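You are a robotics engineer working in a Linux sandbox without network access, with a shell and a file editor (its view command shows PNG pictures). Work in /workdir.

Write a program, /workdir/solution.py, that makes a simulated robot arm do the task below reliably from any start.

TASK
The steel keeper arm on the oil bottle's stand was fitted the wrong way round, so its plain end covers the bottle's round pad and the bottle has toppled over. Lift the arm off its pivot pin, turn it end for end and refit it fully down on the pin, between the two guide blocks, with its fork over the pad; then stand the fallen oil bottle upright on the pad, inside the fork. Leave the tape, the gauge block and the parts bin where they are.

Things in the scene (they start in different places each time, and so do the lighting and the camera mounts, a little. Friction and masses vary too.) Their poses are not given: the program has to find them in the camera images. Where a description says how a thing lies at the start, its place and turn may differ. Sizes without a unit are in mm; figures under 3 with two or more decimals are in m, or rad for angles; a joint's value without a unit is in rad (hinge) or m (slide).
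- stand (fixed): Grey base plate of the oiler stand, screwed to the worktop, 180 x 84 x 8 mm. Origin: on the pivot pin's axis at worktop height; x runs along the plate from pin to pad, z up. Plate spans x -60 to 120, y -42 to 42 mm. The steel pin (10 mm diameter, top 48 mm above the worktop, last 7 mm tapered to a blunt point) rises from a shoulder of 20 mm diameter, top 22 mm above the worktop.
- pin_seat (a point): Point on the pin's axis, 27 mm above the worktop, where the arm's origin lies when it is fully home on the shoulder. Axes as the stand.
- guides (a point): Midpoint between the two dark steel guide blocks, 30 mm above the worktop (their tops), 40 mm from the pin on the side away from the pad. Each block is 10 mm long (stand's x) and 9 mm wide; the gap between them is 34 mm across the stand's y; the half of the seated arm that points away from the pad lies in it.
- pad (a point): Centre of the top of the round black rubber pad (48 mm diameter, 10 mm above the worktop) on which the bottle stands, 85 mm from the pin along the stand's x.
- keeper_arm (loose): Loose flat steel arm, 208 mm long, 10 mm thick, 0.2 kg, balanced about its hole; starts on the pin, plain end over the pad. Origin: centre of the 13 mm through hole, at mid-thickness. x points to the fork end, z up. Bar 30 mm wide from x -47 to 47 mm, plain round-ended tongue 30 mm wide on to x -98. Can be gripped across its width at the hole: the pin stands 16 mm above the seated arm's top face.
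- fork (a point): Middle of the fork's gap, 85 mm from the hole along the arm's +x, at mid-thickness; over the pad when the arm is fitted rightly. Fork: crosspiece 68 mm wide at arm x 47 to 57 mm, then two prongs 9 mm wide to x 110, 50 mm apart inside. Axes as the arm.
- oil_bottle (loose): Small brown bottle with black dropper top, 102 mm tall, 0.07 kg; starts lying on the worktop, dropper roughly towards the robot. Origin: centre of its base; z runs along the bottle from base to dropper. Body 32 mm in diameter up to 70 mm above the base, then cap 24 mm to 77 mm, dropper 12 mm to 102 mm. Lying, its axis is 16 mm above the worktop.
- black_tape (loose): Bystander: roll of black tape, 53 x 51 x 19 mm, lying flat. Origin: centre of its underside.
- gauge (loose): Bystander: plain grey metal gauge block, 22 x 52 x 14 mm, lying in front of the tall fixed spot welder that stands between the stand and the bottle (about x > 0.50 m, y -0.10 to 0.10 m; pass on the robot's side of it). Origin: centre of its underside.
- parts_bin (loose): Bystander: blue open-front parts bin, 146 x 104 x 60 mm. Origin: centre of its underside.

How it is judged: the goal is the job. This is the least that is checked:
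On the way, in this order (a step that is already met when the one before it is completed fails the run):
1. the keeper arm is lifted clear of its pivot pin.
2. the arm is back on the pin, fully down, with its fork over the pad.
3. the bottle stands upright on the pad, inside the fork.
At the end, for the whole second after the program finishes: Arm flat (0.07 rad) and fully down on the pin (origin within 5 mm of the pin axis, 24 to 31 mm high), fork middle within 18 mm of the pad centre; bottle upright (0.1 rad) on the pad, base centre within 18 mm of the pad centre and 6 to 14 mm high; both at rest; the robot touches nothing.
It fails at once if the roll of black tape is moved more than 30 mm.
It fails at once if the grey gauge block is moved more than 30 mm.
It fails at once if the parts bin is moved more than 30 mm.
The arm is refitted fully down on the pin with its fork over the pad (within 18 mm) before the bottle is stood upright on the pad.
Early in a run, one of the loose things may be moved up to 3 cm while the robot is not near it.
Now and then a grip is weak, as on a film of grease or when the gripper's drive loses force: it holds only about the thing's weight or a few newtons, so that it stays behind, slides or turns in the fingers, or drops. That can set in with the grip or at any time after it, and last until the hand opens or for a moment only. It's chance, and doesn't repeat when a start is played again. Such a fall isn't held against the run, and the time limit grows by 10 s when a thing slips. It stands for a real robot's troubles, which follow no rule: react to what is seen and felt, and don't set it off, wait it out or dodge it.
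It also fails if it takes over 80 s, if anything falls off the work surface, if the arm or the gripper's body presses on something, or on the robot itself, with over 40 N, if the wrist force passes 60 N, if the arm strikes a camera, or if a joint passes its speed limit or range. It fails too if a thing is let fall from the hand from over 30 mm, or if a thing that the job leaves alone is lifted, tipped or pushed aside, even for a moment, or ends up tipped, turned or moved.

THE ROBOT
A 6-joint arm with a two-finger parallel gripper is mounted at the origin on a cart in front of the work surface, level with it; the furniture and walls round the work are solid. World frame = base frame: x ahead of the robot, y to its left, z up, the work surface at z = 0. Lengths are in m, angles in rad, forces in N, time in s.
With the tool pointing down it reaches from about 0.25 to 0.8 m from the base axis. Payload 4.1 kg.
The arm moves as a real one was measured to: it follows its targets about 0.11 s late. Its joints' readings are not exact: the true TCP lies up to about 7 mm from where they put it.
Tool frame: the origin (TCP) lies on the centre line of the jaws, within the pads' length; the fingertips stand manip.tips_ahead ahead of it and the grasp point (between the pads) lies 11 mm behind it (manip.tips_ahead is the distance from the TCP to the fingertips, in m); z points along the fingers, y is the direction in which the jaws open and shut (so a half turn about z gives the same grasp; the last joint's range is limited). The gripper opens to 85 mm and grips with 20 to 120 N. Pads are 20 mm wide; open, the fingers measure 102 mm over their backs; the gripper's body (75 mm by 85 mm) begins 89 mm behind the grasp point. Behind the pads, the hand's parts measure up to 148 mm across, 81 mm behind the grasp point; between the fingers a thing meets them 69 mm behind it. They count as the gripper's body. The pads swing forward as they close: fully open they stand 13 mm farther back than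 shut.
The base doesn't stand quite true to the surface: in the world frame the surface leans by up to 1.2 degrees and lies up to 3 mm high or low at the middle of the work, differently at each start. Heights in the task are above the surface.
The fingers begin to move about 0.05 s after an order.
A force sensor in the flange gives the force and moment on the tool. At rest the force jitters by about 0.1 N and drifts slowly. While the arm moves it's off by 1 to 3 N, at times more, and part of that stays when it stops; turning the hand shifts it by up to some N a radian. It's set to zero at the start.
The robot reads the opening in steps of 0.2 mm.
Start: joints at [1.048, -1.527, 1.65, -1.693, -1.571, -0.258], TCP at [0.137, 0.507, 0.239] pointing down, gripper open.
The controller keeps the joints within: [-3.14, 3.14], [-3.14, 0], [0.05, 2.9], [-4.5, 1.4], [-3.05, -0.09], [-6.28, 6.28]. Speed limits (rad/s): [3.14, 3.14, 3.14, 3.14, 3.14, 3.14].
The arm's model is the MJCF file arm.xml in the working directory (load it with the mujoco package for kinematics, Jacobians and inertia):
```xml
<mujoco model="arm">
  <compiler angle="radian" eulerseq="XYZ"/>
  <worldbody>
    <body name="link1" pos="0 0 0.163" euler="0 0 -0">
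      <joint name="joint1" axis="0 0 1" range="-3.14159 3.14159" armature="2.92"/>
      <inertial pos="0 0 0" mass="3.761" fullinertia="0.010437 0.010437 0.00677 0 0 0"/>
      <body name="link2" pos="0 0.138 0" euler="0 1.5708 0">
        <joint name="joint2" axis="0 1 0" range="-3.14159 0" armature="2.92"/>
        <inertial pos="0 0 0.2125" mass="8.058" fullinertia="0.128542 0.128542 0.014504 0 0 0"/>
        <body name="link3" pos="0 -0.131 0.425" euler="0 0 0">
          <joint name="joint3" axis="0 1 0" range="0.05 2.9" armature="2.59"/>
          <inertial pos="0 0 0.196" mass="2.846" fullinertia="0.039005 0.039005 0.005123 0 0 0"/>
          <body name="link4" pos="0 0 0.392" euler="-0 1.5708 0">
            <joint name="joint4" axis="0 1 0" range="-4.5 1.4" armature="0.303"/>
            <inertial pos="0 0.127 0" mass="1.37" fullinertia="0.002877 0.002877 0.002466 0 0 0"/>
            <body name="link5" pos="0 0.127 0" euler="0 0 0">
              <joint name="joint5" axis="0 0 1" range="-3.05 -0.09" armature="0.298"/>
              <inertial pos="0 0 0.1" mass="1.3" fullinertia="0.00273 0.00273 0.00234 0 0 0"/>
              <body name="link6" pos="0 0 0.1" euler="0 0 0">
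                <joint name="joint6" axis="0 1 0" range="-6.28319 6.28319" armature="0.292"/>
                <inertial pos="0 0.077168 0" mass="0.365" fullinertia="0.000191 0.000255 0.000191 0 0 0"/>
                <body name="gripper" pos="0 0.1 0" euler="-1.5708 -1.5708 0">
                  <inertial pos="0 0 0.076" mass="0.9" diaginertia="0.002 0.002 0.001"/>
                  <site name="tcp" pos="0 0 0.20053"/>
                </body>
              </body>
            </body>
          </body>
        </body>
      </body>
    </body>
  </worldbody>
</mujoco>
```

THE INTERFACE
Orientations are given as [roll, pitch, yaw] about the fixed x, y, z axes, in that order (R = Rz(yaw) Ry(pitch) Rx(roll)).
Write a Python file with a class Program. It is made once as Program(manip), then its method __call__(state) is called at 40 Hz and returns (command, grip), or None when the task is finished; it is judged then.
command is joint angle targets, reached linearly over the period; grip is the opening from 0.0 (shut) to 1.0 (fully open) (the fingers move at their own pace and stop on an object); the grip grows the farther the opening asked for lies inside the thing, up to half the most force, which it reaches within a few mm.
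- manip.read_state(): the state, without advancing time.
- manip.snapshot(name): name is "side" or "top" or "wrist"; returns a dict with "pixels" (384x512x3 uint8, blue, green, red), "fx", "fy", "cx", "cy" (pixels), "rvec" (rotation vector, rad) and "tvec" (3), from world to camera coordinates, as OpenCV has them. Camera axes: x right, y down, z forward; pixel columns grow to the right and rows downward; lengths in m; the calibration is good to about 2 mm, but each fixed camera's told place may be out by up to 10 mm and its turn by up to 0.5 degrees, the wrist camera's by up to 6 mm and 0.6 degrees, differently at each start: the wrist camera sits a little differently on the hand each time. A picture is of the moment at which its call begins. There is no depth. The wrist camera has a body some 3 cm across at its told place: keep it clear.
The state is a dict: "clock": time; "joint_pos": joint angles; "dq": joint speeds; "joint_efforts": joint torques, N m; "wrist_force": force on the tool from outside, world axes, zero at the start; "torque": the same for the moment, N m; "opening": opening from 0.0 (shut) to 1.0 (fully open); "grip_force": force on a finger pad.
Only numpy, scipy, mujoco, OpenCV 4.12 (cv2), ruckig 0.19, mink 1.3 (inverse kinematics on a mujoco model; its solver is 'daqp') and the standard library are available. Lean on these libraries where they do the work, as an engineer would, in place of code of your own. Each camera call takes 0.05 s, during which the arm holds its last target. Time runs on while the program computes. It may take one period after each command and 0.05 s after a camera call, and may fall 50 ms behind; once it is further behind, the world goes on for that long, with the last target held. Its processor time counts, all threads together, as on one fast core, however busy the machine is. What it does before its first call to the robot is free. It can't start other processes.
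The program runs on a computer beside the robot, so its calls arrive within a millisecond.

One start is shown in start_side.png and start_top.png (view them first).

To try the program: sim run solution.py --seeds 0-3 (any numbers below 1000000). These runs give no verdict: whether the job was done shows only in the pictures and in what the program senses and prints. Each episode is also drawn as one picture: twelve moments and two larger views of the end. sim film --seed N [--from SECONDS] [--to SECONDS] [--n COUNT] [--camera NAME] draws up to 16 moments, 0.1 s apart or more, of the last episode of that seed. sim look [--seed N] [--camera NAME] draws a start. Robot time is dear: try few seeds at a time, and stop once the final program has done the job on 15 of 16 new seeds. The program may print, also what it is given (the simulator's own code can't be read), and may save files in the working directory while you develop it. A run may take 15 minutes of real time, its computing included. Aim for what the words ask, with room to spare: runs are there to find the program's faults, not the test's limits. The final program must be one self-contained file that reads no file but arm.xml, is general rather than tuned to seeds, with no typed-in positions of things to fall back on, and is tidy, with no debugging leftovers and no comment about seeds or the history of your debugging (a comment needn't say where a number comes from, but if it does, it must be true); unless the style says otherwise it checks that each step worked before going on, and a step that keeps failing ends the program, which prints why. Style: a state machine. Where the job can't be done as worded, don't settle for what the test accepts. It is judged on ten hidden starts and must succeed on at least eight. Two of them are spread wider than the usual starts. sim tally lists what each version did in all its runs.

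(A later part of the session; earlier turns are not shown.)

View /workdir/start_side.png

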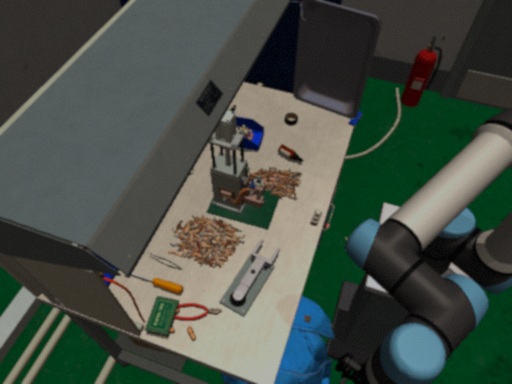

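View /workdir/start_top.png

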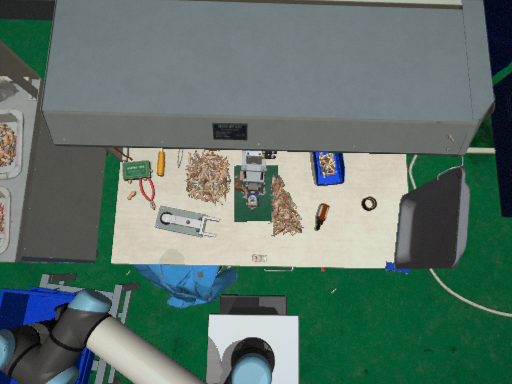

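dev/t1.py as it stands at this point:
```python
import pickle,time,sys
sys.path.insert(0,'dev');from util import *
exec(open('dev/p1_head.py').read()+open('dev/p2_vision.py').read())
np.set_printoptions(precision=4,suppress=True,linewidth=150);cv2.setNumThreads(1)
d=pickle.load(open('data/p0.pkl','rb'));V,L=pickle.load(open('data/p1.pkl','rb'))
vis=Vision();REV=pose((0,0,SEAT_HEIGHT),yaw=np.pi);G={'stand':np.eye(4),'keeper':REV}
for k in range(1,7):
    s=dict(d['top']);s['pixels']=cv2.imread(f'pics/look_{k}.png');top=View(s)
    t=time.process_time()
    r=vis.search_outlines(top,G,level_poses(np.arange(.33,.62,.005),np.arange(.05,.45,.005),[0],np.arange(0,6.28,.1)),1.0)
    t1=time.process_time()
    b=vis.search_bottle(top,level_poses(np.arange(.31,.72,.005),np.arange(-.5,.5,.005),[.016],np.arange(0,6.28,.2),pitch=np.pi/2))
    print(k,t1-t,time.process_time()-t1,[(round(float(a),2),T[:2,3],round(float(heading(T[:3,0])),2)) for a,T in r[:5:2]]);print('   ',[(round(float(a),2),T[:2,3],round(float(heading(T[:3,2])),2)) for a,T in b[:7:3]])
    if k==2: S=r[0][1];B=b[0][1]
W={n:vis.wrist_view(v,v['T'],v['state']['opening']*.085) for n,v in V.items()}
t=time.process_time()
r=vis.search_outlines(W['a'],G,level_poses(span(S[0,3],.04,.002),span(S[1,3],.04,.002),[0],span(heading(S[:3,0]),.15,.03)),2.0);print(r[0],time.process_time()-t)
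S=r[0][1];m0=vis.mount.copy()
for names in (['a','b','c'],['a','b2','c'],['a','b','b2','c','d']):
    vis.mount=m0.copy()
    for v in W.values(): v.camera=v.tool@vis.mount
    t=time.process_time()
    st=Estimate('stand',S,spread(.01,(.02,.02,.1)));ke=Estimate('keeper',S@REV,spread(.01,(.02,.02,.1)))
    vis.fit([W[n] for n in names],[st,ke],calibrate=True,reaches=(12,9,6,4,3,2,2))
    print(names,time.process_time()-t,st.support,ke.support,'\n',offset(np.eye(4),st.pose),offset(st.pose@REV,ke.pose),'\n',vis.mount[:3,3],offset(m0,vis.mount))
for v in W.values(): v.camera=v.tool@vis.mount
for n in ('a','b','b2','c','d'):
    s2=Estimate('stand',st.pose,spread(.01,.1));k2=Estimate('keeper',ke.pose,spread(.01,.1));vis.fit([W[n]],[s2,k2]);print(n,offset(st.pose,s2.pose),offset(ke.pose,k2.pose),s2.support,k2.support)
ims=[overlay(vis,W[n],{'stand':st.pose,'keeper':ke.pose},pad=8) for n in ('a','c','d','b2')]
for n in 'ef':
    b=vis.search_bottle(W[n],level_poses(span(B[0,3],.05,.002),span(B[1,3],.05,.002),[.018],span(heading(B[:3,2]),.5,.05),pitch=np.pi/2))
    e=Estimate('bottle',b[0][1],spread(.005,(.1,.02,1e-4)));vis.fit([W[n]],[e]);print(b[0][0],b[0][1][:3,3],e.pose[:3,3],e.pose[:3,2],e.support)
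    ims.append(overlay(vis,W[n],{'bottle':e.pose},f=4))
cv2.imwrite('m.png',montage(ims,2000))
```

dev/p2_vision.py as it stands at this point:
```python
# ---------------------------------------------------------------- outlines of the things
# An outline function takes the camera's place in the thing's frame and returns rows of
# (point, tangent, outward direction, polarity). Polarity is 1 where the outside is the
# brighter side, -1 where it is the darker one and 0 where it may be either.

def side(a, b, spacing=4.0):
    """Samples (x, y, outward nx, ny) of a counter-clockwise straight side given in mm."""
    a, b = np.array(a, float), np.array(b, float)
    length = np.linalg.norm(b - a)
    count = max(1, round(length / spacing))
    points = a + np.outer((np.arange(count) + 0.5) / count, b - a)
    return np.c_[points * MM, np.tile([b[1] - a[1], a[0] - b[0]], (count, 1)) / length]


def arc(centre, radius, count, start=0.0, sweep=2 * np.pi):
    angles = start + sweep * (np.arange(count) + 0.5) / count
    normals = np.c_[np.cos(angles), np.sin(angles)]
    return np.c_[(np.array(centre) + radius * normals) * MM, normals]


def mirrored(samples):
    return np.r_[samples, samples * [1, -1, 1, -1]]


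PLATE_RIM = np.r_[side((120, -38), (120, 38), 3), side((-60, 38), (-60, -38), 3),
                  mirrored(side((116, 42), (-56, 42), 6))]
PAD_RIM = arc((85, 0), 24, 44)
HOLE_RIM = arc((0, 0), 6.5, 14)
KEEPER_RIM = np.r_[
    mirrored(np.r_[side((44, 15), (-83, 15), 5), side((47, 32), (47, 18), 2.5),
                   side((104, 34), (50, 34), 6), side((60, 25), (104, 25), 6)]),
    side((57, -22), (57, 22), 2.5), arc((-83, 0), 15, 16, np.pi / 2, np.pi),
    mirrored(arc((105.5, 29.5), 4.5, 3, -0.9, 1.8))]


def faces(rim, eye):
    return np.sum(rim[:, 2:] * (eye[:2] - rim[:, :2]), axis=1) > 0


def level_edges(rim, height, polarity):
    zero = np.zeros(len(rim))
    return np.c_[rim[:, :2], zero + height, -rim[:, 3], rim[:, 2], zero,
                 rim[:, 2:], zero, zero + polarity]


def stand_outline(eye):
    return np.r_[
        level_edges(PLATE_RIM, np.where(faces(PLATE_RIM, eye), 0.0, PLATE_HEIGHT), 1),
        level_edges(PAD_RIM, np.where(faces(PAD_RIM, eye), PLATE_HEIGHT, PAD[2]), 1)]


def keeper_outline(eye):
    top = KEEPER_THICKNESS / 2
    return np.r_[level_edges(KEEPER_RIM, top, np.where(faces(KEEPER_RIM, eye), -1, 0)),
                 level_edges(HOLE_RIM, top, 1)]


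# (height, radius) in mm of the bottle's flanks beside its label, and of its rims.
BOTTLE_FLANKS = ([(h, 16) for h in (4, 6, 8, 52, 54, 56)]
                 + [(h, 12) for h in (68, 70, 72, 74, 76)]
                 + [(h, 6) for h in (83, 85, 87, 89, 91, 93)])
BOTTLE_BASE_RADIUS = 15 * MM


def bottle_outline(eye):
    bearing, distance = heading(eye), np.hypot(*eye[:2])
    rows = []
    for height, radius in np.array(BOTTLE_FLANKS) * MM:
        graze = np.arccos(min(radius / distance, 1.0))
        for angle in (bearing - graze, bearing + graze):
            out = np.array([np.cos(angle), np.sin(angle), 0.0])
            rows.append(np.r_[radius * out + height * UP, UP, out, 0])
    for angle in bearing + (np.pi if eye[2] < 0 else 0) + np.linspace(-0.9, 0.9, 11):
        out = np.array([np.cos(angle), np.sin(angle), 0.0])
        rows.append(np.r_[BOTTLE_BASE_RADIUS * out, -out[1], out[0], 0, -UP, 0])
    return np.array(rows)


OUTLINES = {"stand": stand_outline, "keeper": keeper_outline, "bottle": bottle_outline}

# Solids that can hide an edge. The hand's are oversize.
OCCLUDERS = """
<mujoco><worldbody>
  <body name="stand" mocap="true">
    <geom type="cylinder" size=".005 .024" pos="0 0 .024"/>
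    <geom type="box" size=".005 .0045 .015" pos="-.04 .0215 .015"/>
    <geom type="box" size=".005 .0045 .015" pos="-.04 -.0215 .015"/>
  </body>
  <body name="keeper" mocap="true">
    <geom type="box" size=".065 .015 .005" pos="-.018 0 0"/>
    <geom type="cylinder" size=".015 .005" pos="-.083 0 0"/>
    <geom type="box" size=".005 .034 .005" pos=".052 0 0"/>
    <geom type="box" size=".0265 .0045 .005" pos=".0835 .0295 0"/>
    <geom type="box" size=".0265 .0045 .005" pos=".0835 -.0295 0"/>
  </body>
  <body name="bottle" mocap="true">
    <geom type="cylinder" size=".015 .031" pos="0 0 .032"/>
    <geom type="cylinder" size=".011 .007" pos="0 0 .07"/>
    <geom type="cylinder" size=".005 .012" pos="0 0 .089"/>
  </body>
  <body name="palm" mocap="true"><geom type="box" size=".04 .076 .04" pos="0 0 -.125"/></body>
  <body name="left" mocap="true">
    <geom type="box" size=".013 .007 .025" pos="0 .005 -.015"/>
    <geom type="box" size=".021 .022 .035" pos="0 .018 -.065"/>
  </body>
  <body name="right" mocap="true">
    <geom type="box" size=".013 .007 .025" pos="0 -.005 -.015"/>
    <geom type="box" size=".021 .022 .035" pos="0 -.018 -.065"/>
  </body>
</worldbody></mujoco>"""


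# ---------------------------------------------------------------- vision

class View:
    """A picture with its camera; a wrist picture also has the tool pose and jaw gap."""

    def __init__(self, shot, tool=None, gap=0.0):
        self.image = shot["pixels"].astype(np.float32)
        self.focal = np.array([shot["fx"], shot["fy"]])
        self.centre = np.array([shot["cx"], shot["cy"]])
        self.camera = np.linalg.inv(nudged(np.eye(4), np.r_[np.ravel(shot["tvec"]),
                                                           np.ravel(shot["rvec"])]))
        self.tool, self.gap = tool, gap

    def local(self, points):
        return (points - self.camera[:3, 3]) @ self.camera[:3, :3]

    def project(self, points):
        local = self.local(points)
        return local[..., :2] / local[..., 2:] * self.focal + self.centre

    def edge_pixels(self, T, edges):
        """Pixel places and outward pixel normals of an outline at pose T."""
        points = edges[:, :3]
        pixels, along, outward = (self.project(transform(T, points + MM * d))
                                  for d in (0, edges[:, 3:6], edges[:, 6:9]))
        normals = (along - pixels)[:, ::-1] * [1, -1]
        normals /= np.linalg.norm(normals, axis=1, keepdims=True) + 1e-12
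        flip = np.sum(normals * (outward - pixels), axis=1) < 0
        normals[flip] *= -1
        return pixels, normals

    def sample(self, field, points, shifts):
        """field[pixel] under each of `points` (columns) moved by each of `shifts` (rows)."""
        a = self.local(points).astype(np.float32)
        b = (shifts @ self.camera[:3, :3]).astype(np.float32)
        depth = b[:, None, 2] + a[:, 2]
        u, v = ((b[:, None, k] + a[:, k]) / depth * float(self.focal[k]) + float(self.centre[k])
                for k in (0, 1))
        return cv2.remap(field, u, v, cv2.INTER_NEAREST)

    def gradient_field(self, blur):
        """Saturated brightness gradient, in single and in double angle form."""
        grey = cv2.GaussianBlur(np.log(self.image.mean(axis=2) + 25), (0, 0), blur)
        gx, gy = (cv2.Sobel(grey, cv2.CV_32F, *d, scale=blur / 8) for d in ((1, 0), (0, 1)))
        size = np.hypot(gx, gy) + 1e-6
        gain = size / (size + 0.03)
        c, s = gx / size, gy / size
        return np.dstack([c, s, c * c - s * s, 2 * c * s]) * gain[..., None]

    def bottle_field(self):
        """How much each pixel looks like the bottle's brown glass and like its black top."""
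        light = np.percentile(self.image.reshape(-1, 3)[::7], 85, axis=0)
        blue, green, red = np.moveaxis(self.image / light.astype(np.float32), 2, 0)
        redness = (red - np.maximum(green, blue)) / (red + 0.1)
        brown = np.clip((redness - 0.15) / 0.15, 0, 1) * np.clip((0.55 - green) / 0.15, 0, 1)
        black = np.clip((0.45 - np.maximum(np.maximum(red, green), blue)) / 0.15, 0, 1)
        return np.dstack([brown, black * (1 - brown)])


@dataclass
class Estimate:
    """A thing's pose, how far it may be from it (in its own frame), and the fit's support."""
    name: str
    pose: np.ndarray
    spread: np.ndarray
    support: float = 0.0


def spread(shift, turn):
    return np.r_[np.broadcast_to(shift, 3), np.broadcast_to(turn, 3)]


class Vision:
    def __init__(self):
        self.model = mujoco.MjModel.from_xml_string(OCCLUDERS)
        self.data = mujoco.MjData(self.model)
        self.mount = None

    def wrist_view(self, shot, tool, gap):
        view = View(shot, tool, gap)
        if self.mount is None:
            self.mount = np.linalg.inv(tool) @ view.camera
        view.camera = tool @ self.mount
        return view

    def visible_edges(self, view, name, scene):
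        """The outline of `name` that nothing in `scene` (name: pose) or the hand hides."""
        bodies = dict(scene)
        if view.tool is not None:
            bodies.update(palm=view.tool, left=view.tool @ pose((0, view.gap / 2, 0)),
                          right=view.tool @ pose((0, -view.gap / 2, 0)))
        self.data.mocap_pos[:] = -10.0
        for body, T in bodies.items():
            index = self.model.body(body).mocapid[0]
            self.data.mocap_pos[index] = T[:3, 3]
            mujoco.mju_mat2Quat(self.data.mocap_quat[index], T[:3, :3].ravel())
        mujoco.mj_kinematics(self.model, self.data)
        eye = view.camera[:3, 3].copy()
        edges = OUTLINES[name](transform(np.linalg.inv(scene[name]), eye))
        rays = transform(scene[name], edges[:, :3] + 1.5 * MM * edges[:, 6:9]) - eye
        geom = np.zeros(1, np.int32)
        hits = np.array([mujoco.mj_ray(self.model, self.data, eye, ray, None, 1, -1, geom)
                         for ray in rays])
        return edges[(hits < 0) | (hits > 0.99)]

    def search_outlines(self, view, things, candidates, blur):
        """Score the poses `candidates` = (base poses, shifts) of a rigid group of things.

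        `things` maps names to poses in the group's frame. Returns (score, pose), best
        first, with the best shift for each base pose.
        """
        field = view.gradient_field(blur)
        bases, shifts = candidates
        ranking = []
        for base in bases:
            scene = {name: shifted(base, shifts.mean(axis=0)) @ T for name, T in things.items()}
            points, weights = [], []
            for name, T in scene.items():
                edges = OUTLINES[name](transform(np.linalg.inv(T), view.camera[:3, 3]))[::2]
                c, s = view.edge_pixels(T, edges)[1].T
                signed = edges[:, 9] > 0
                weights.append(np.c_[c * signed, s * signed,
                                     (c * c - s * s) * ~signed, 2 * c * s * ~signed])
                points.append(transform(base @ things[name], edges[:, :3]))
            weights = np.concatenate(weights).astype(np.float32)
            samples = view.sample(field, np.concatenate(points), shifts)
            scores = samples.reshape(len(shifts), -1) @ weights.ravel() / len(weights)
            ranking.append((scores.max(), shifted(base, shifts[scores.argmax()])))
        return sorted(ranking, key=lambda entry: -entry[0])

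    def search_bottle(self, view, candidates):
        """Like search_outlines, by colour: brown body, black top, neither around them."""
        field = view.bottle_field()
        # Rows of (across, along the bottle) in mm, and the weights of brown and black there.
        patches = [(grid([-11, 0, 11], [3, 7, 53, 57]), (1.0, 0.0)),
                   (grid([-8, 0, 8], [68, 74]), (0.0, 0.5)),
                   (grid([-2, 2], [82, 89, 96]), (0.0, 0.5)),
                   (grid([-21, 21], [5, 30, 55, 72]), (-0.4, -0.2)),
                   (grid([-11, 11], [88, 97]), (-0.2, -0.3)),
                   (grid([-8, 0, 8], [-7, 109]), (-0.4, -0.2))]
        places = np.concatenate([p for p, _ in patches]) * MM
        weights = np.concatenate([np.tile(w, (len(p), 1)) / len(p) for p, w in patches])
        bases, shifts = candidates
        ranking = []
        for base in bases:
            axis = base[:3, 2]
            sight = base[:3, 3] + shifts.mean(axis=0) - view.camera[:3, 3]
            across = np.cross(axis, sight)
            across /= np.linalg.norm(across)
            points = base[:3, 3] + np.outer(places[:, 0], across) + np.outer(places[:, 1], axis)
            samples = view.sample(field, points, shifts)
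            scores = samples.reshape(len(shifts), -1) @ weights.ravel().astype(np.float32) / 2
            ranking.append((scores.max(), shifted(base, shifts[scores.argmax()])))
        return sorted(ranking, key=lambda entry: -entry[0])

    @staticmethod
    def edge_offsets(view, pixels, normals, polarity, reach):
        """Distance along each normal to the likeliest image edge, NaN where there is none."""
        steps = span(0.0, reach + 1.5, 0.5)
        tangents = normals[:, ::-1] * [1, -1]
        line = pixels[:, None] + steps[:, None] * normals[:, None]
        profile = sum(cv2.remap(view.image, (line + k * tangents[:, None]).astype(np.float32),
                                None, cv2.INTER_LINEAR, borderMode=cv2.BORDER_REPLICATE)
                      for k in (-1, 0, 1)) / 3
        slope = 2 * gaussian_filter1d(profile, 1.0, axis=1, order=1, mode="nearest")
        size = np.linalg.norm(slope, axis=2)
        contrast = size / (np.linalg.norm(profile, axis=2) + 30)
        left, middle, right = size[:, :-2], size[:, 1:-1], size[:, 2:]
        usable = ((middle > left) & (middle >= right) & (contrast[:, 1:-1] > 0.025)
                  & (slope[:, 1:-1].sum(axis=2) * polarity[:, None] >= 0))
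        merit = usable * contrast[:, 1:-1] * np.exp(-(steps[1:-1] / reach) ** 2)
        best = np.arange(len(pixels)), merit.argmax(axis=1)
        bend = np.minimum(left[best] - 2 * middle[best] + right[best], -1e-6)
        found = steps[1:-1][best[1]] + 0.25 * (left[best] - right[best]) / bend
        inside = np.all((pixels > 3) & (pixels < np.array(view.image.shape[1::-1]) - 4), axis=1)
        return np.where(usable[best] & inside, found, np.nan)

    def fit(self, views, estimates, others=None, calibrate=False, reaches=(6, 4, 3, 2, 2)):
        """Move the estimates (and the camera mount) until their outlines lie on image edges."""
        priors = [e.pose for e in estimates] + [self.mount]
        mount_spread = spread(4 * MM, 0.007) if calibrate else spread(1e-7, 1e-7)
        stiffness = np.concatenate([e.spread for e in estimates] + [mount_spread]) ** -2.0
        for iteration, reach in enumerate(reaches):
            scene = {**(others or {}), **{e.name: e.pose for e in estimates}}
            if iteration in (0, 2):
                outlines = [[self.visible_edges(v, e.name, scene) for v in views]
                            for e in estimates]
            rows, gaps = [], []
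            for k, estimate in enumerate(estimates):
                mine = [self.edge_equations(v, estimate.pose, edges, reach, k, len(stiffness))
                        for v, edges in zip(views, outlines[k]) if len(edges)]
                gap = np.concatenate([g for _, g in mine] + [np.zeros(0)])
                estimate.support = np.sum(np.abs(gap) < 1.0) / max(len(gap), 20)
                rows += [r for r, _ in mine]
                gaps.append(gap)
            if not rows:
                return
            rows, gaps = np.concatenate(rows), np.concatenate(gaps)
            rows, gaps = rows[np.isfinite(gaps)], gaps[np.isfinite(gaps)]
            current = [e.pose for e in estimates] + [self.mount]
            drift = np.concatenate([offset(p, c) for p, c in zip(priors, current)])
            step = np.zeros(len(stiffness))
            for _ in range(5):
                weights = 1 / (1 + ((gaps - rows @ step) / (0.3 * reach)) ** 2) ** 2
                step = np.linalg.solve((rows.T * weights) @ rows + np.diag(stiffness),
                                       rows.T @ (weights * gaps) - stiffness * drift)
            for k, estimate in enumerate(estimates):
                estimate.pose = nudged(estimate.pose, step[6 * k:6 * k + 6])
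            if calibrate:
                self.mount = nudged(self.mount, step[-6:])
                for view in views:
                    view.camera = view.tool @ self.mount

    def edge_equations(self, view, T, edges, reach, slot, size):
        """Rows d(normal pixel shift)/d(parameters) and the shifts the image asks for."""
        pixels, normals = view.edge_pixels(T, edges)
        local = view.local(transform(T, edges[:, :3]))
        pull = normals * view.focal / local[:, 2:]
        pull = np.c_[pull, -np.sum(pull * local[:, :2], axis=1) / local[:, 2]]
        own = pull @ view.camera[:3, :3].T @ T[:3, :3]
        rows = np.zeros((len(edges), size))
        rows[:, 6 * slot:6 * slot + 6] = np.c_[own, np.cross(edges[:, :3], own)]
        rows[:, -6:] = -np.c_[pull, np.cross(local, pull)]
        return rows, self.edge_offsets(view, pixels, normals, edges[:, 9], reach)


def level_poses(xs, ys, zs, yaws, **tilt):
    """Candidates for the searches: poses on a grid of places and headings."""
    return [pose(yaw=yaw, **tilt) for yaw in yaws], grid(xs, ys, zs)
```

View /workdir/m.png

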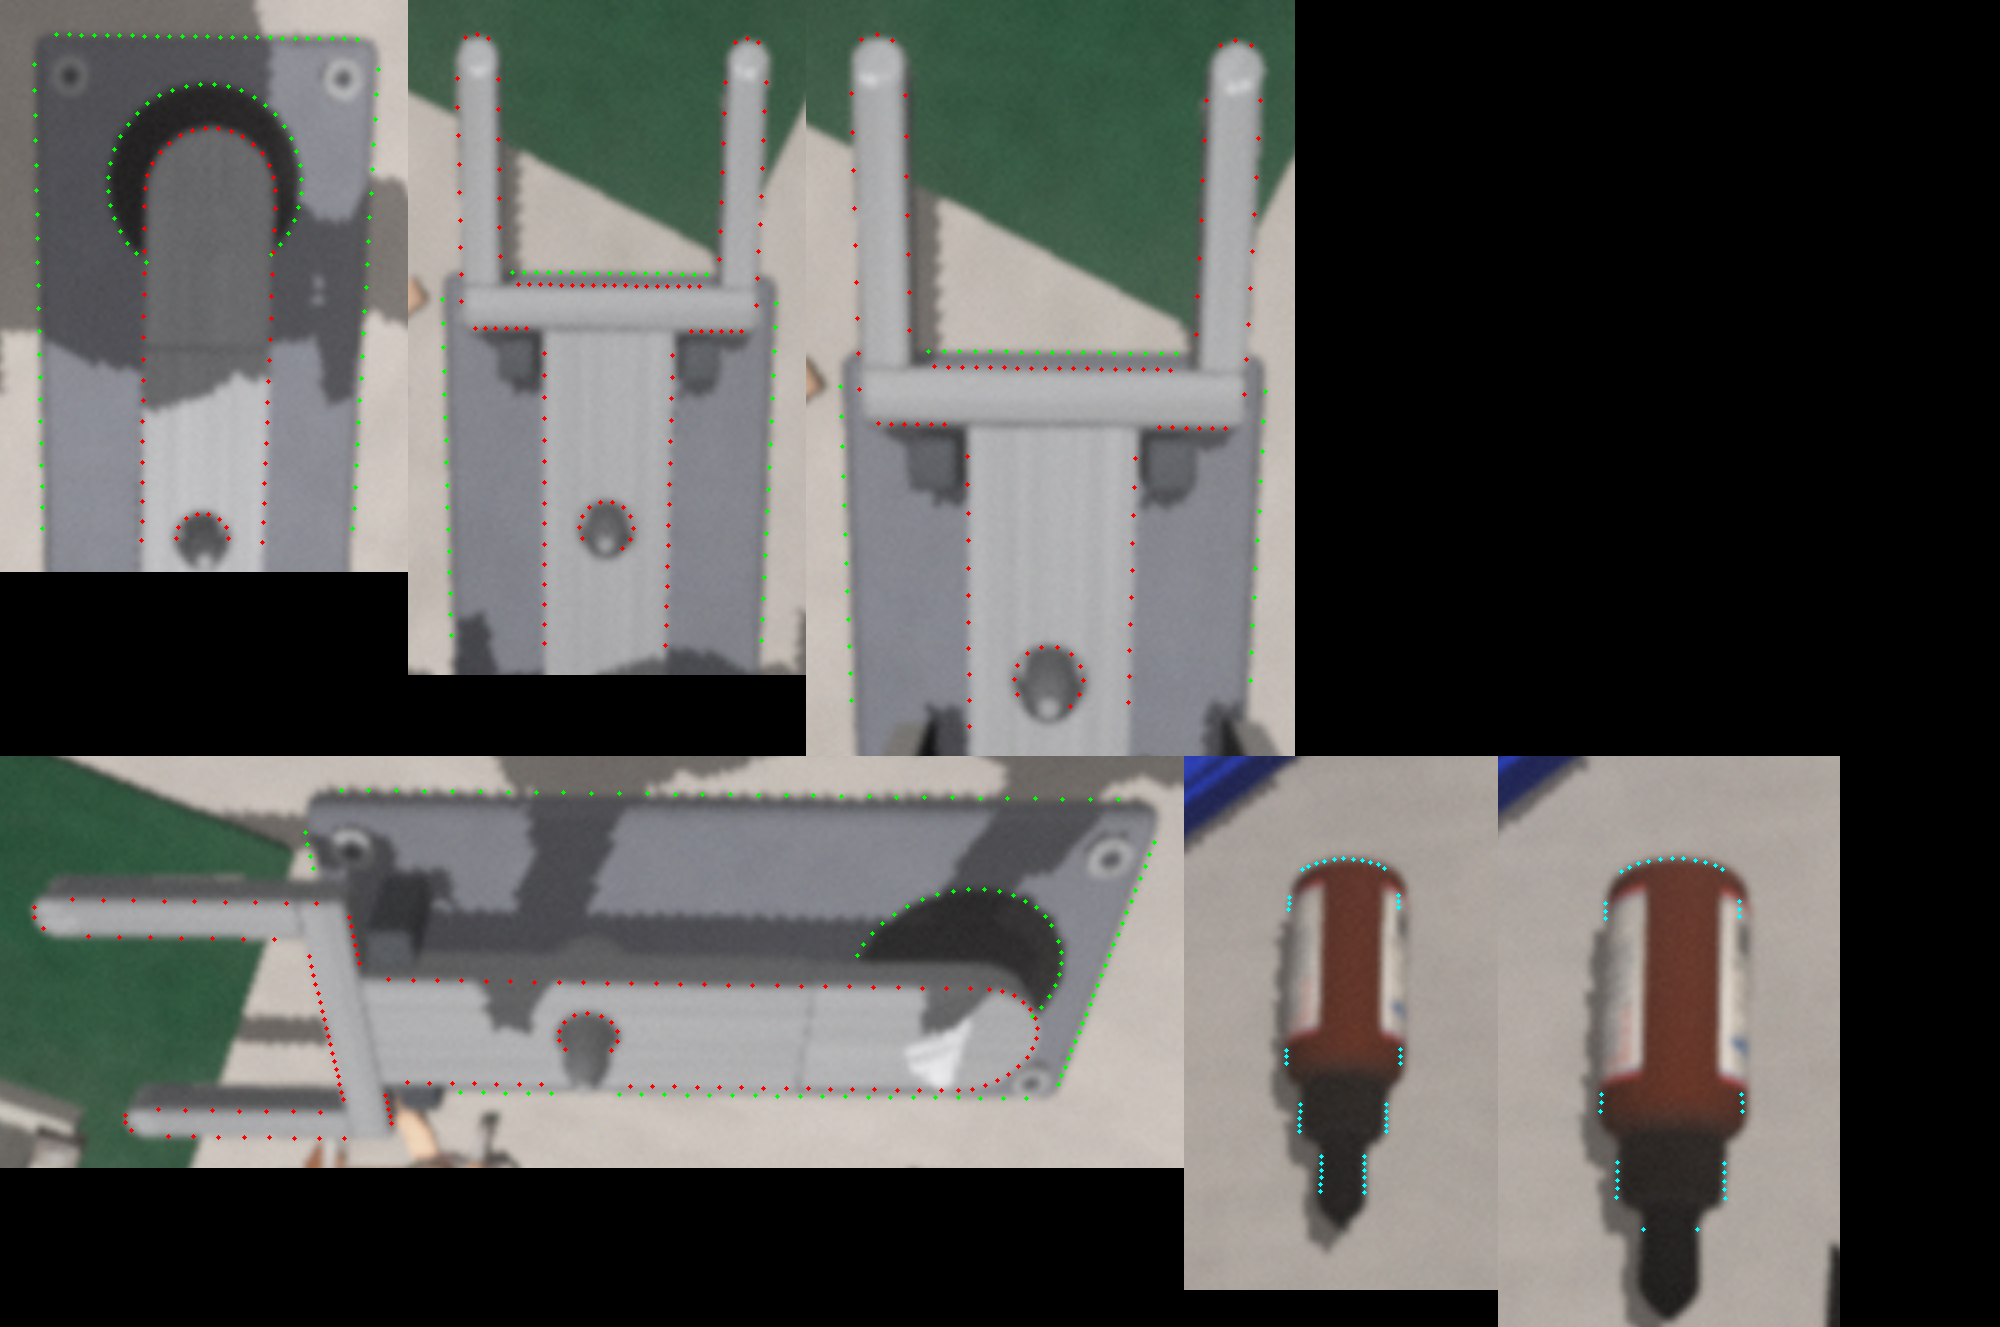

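```bash
cd /workdir; cat >> dev/t1.py <<'E'
v=W['f'];T=e.pose;ax=T[:3,2];ac=np.cross(ax,T[:3,3]-v.camera[:3,3]);ac/=np.linalg.norm(ac)
h,w=np.meshgrid(np.arange(-15,115,.1),np.arange(-25,25,.1))
P=T[:3,3]+h[...,None]*ax*MM+w[...,None]*ac*MM
im=cv2.remap(v.image,v.project(P).astype(np.float32),None,cv2.INTER_CUBIC).clip(0,255).astype(np.uint8)
for x in range(-10,115,10): cv2.line(im,((x+15)*10,0),((x+15)*10,500),(0,255,0),1);cv2.putText(im,str(x),((x+15)*10,15),0,.5,(0,0,255))
for y in (-16,-12,-6,6,12,16): cv2.line(im,(0,(y+25)*10),(1300,(y+25)*10),(255,255,0),1)
cv2.imwrite('m.png',im);print(transform(np.linalg.inv(T),v.camera[:3,3]))
E
python dev/t1.py | tail -1
```

View /workdir/m.png

```text
[-0.2373 -0.0244  0.1234]
```

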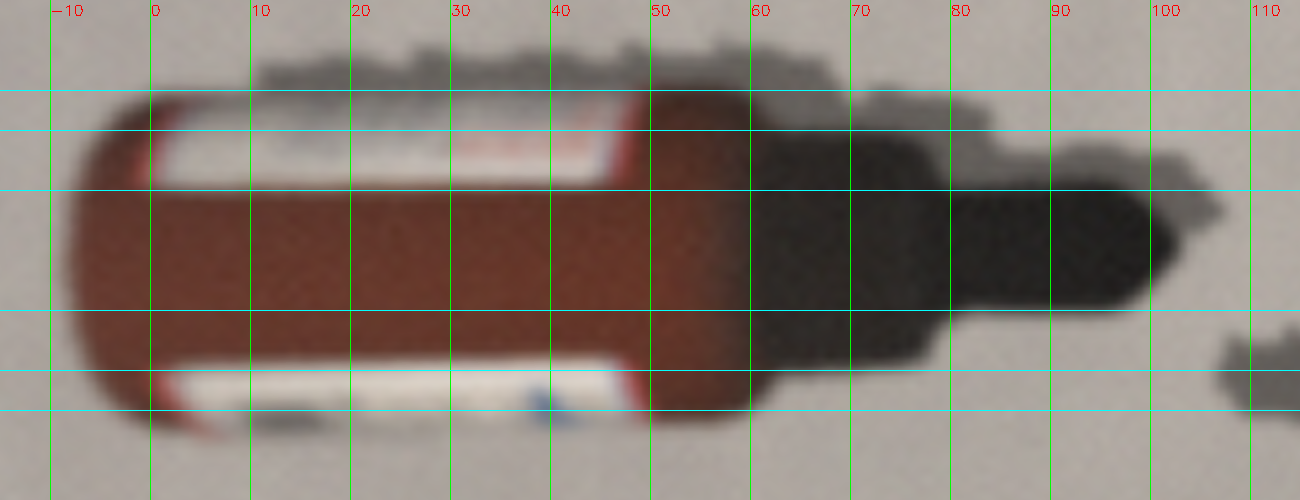

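```bash
cd /workdir; cat >> dev/t1.py <<'E'
cv2.imwrite('m.png',np.vstack([np.hstack([cv2.resize(V[n]['pixels'][100:340,0:200],None,fx=4,fy=4,interpolation=cv2.INTER_CUBIC) for n in ('b','b2')]),np.hstack([cv2.resize(V['c']['pixels'][0:100,100:300],None,fx=4,fy=4,interpolation=cv2.INTER_CUBIC),cv2.resize(d['top']['pixels'][160:210,200:300],None,fx=8,fy=8,interpolation=cv2.INTER_CUBIC)])]))
E
python dev/t1.py | tail -1
```

View /workdir/m.png

```text
[-0.2373 -0.0244  0.1234]
```

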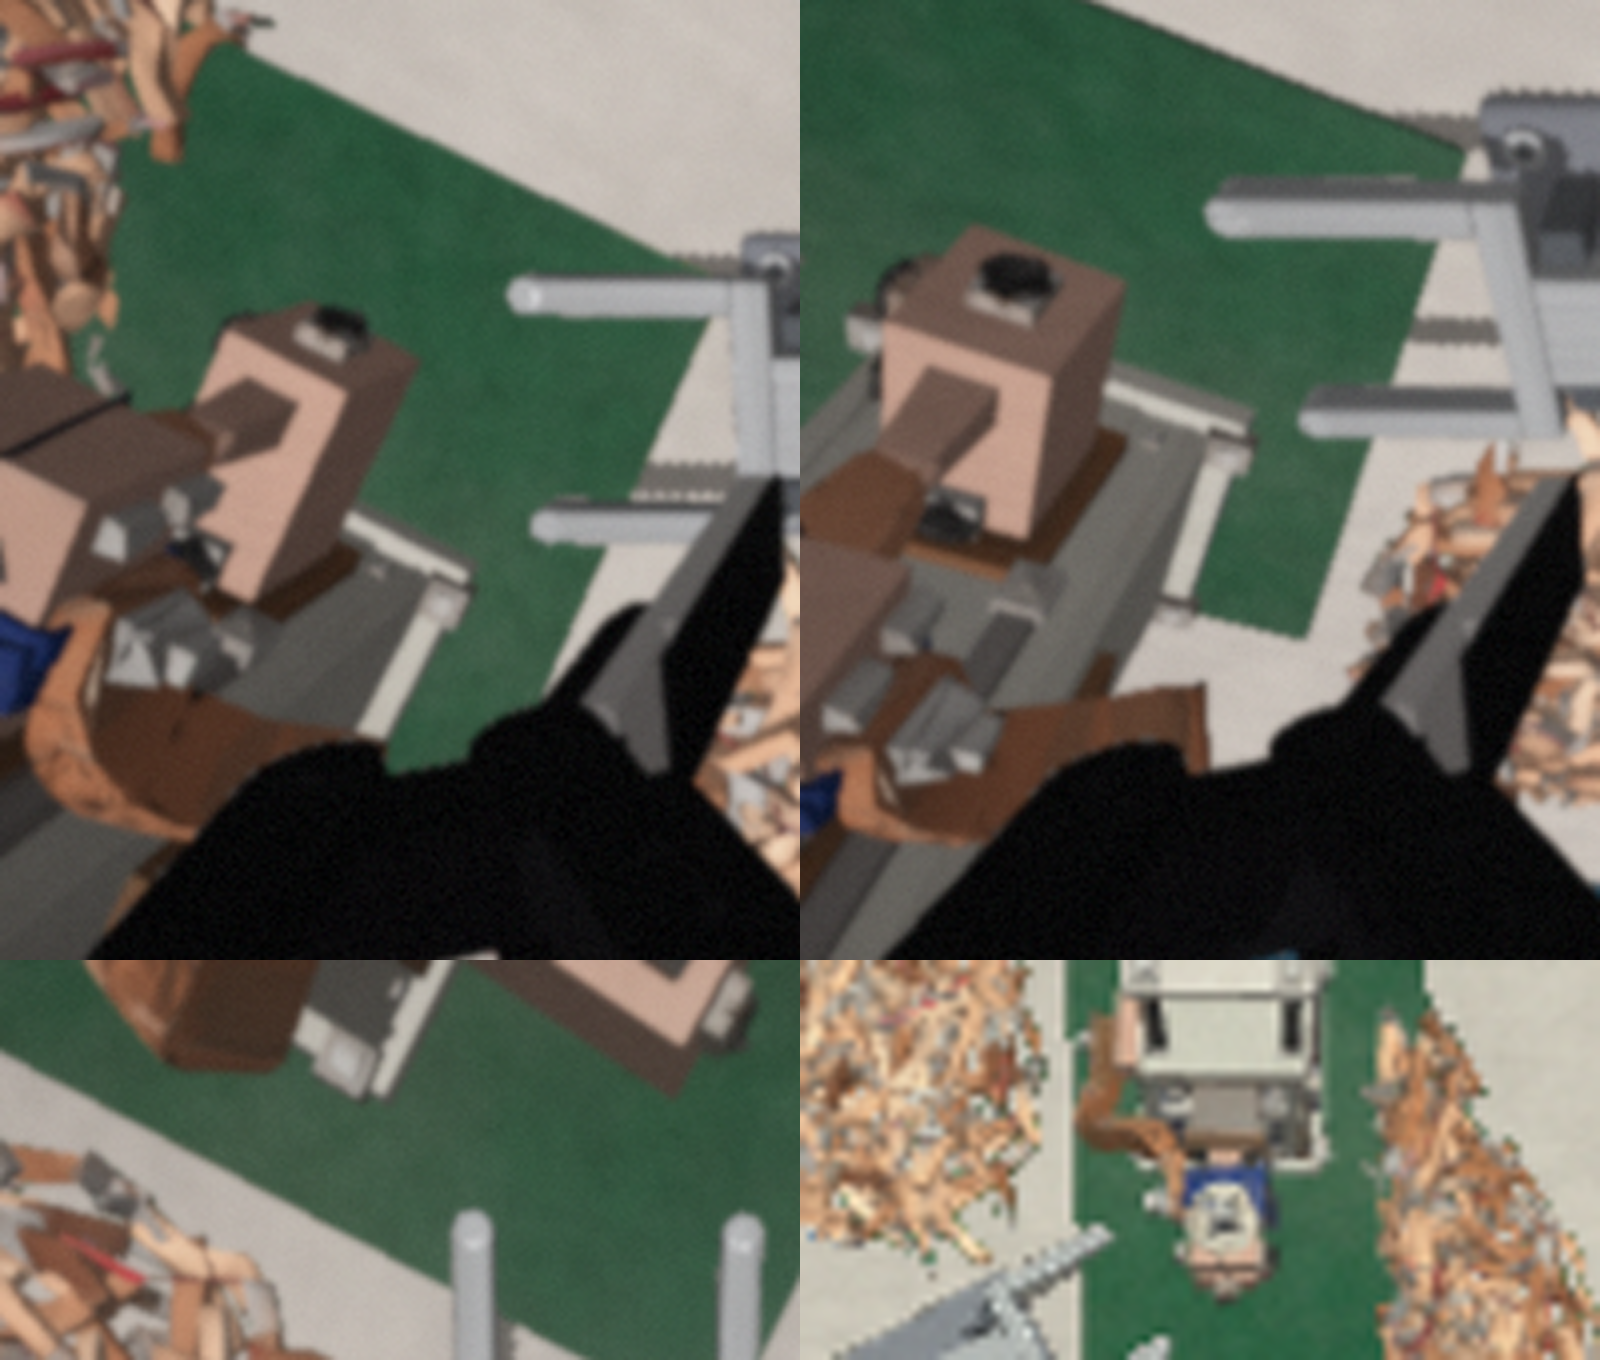

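```bash
cd /workdir; cat >> dev/t1.py <<'E'
def ray(n,u,v):
    w=W[n]
    if n=='b':p=(u/4,v/4+100)
    if n=='b2':p=((u-800)/4,v/4+100)
    if n=='c':p=(u/4+100,(v-960)/4)
    r=w.camera[:3,:3]@np.r_[(np.array(p)-.4-w.centre)/w.focal,1];return w.camera[:3,3],r/np.linalg.norm(r)
def tri(*a):
    A=0;B=0
    for x in a:
        C,r=ray(*x);P=np.eye(3)-np.outer(r,r);A=A+P;B=B+P@C
    return np.linalg.solve(A,B)
print('@blk top front',tri(('b',345,392),('b2',1050,377),('c',688,1043)),'bot',tri(('b',418,362),('b2',1125,278),('c',678,1098)),'other',tri(('b',228,332),('b2',888,320)))
print('@base',tri(('b',470,585),('b2',1252,430),('c',378,1098)),'strap',tri(('b',385,745),('b2',1203,685),('c',275,1070)),'bolt',tri(('b',135,660),('b2',925,762)),'upper',tri(('b',85,500),('b2',908,572)),'nut',tri(('b',338,322),('b2',1018,275),('c',740,1020)))
E
python dev/t1.py | grep @
```

```text
@blk top front [0.5283 0.0263 0.0657] bot [0.5282 0.0268 0.0363] other [ 0.5287 -0.001   0.0636]
@base [0.5912 0.0537 0.0151] strap [0.5855 0.0695 0.0882] bolt [0.556  0.0375 0.1264] upper [0.5465 0.0157 0.1038] nut [0.5225 0.0125 0.0493]
```

```bash
cd /workdir; python - <<'E'
s=open('dev/p2_vision.py').read()
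a=s.index('# (height, radius) in mm of the bottle'); b=s.index('# Solids that can hide')
s=s[:a]+'''# (height, radius) in mm of the bottle's flanks where no label hides them.
BOTTLE_FLANKS = ([(h, 16.3) for h in (2, 3, 52, 54, 56, 58)]
                 + [(h, 12) for h in (67, 69, 71, 73, 75)]
                 + [(h, 6.4) for h in (84, 87, 90, 93)])
BOTTLE_BASE_RADIUS = 15 * MM
BOTTLE_LENGTH = 102 * MM


def bottle_outline(eye):
    def radial(angle):
        return np.array([np.cos(angle), np.sin(angle), 0.0])

    bearing, distance = heading(eye), np.hypot(*eye[:2])
    rows = []
    for height, radius in np.array(BOTTLE_FLANKS) * MM:
        graze = np.arccos(min(radius / distance, 1.0))
        for out in (radial(bearing - graze), radial(bearing + graze)):
            rows.append(np.r_[radius * out + height * UP, UP, out, 0])
    for angle in bearing + (np.pi if eye[2] < 0 else 0) + np.linspace(-0.9, 0.9, 11):
        rows.append(np.r_[BOTTLE_BASE_RADIUS * radial(angle), radial(angle + np.pi / 2), -UP, 0])
    across = radial(bearing + np.pi / 2)
    for aside in np.linspace(-0.7, 0.7, 4) * MM:
        rows.append(np.r_[BOTTLE_LENGTH * UP + aside * across, across, UP, 0])
    return np.array(rows)


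def fingertip_outline(_eye):
    """The inner edges of the fully open fingertips, in a frame midway between them."""
    return np.array([[x, s * FULL_OPENING / 2, 0, 1, 0, 0, 0, -s, 0, 1]
                     for x in np.linspace(-7, 7, 10) * MM for s in (-1, 1)])


OUTLINES = {"stand": stand_outline, "keeper": keeper_outline, "bottle": bottle_outline,
            "fingertips": fingertip_outline}

'''+s[b:]
s=s.replace('''  <body name="palm" mocap="true"><geom type="box" size=".04 .076 .04" pos="0 0 -.125"/></body>''','''  <body name="palm" mocap="true"><geom type="box" size=".012 .076 .01" pos="0 0 -.11"/></body>''')
s=s.replace('''size=".021 .022 .035" pos="0 .018 -.065"''','''size=".018 .022 .035" pos="0 .019 -.072"''').replace('''size=".021 .022 .035" pos="0 -.018 -.065"''','''size=".018 .022 .035" pos="0 -.019 -.072"''')
s=s.replace('''        bodies = dict(scene)
''','''        eye = view.camera[:3, 3].copy()
        edges = OUTLINES[name](transform(np.linalg.inv(scene[name]), eye))
        if name == "fingertips":
            return edges if view is self.finger_view else edges[:0]
        bodies = {body: T for body, T in scene.items() if body != "fingertips"}
''').replace('''        eye = view.camera[:3, 3].copy()
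        edges = OUTLINES[name](transform(np.linalg.inv(scene[name]), eye))
        rays''','''        rays''').replace("        self.mount = None\n","        self.mount = None\n        self.finger_view = None\n")
open('dev/p2_vision.py','w').write(s)
E
cat > dev/t2.py <<'E'
exec(open('dev/t1.py').read().split("for k in range(1,7)")[0])
W={n:vis.wrist_view(v,v['T'],v['state']['opening']*.085) for n,v in V.items()}
S=pose((.48,.15,.002),yaw=2.044);m0=vis.mount.copy()
for names in (['a','c'],['a','b','c'],['b','a','c'],['c','a']):
    vis.mount=m0.copy()
    for v in W.values(): v.camera=v.tool@vis.mount
    vis.finger_view=W[names[0]]
    st=Estimate('stand',S,spread(.01,(.005,.005,.1)));ke=Estimate('keeper',S@REV,spread(.01,(.005,.005,.1)))
    f=Estimate('fingertips',W[names[0]].tool@pose((0,0,-.005)),spread((1e-4,.001,1e-4),1e-4))
    vis.fit([W[n] for n in names],[st,ke,f],calibrate=True,reaches=(12,9,6,4,3,2,2))
    print(names,st.support,ke.support,f.support,'\n',st.pose[:3,3],st.pose[:3,2],offset(st.pose@REV,ke.pose),'\n',vis.mount[:3,3],offset(m0,vis.mount))
for v in W.values(): v.camera=v.tool@vis.mount
for n in W:
    if W[n].gap>.08:
        e=fingertip_outline(0);px,nn=W[n].edge_pixels(W[n].tool@pose((0,0,-.005)),e);o=vis.edge_offsets(W[n],px,nn,e[:,9],3);print(n,np.nanmedian(o[::2]),np.nanmedian(o[1::2]),o[::2].round(1))
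E
python dev/t2.py
```

```text
['a', 'c'] 0.9757085020242915 0.9480968858131488 1.0 
 [0.4804 0.1509 0.0014] [ 0.0011 -0.0013  1.    ] [ 0.0001  0.0003  0.0007  0.0004 -0.0023 -0.0044] 
 [ 0.0735 -0.0039 -0.1779] [ 0.0034 -0.0031  0.0009  0.0006  0.0023 -0.0003]
['a', 'b', 'c'] 0.9594202898550724 0.9363867684478372 1.0 
 [0.4804 0.1509 0.0011] [ 0.0024 -0.0014  1.    ] [ 0.0002  0.0002  0.001   0.0019 -0.0027 -0.0038] 
 [ 0.0733 -0.0039 -0.1779] [ 0.0033 -0.0029  0.0009  0.0016  0.0026 -0.0002]
['b', 'a', 'c'] 0.9594202898550724 0.9333333333333333 1.0 
 [0.4804 0.1509 0.0015] [ 0.0024 -0.0014  1.    ] [ 0.0002  0.0002  0.001   0.0018 -0.003  -0.0039] 
 [ 0.0732 -0.0039 -0.1784] [ 0.0033 -0.0027  0.0005  0.0018  0.0027 -0.0002]
['c', 'a'] 0.9757085020242915 0.9482758620689655 1.0 
 [0.4804 0.1509 0.0013] [ 0.0011 -0.0014  1.    ] [ 0.0001  0.0003  0.0007  0.0005 -0.0021 -0.0045] 
 [ 0.0735 -0.0038 -0.1777] [ 0.0035 -0.0031  0.0011  0.0006  0.002   0.    ]
a -0.0915915034711361 0.10190470144152641 [-0.  -0.  -0.  -0.1 -0.2 -0.3 -0.2 -0.1 -0.1 -0.1]
b 0.1280827596783638 0.18195433169603348 [-0.2 -0.4  0.   0.2  0.   0.1  0.4  0.5  0.3  0.2]
b2 -0.3303564116358757 0.08590148389339447 [-0.3 -0.5 -0.6 -0.7 -0.5 -0.3 -0.2 -0.1 -0.  -0.3]
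c -0.34442898631095886 0.2917270362377167 [-0.3 -0.3 -0.3 -0.5 -0.4 -0.4 -0.4 -0.3 -0.3 -0.3]
e -0.0593794547021389 0.16566043347120285 [ 0.1  0.  -0.  -0.1 -0.1 -0.2 -0.2 -0.1 -0.1  0. ]
f -0.0471956841647625 0.14503425359725952 [ 0.1  0.   0.  -0.1 -0.1 -0.2 -0.2 -0.1 -0.  -0. ]
```

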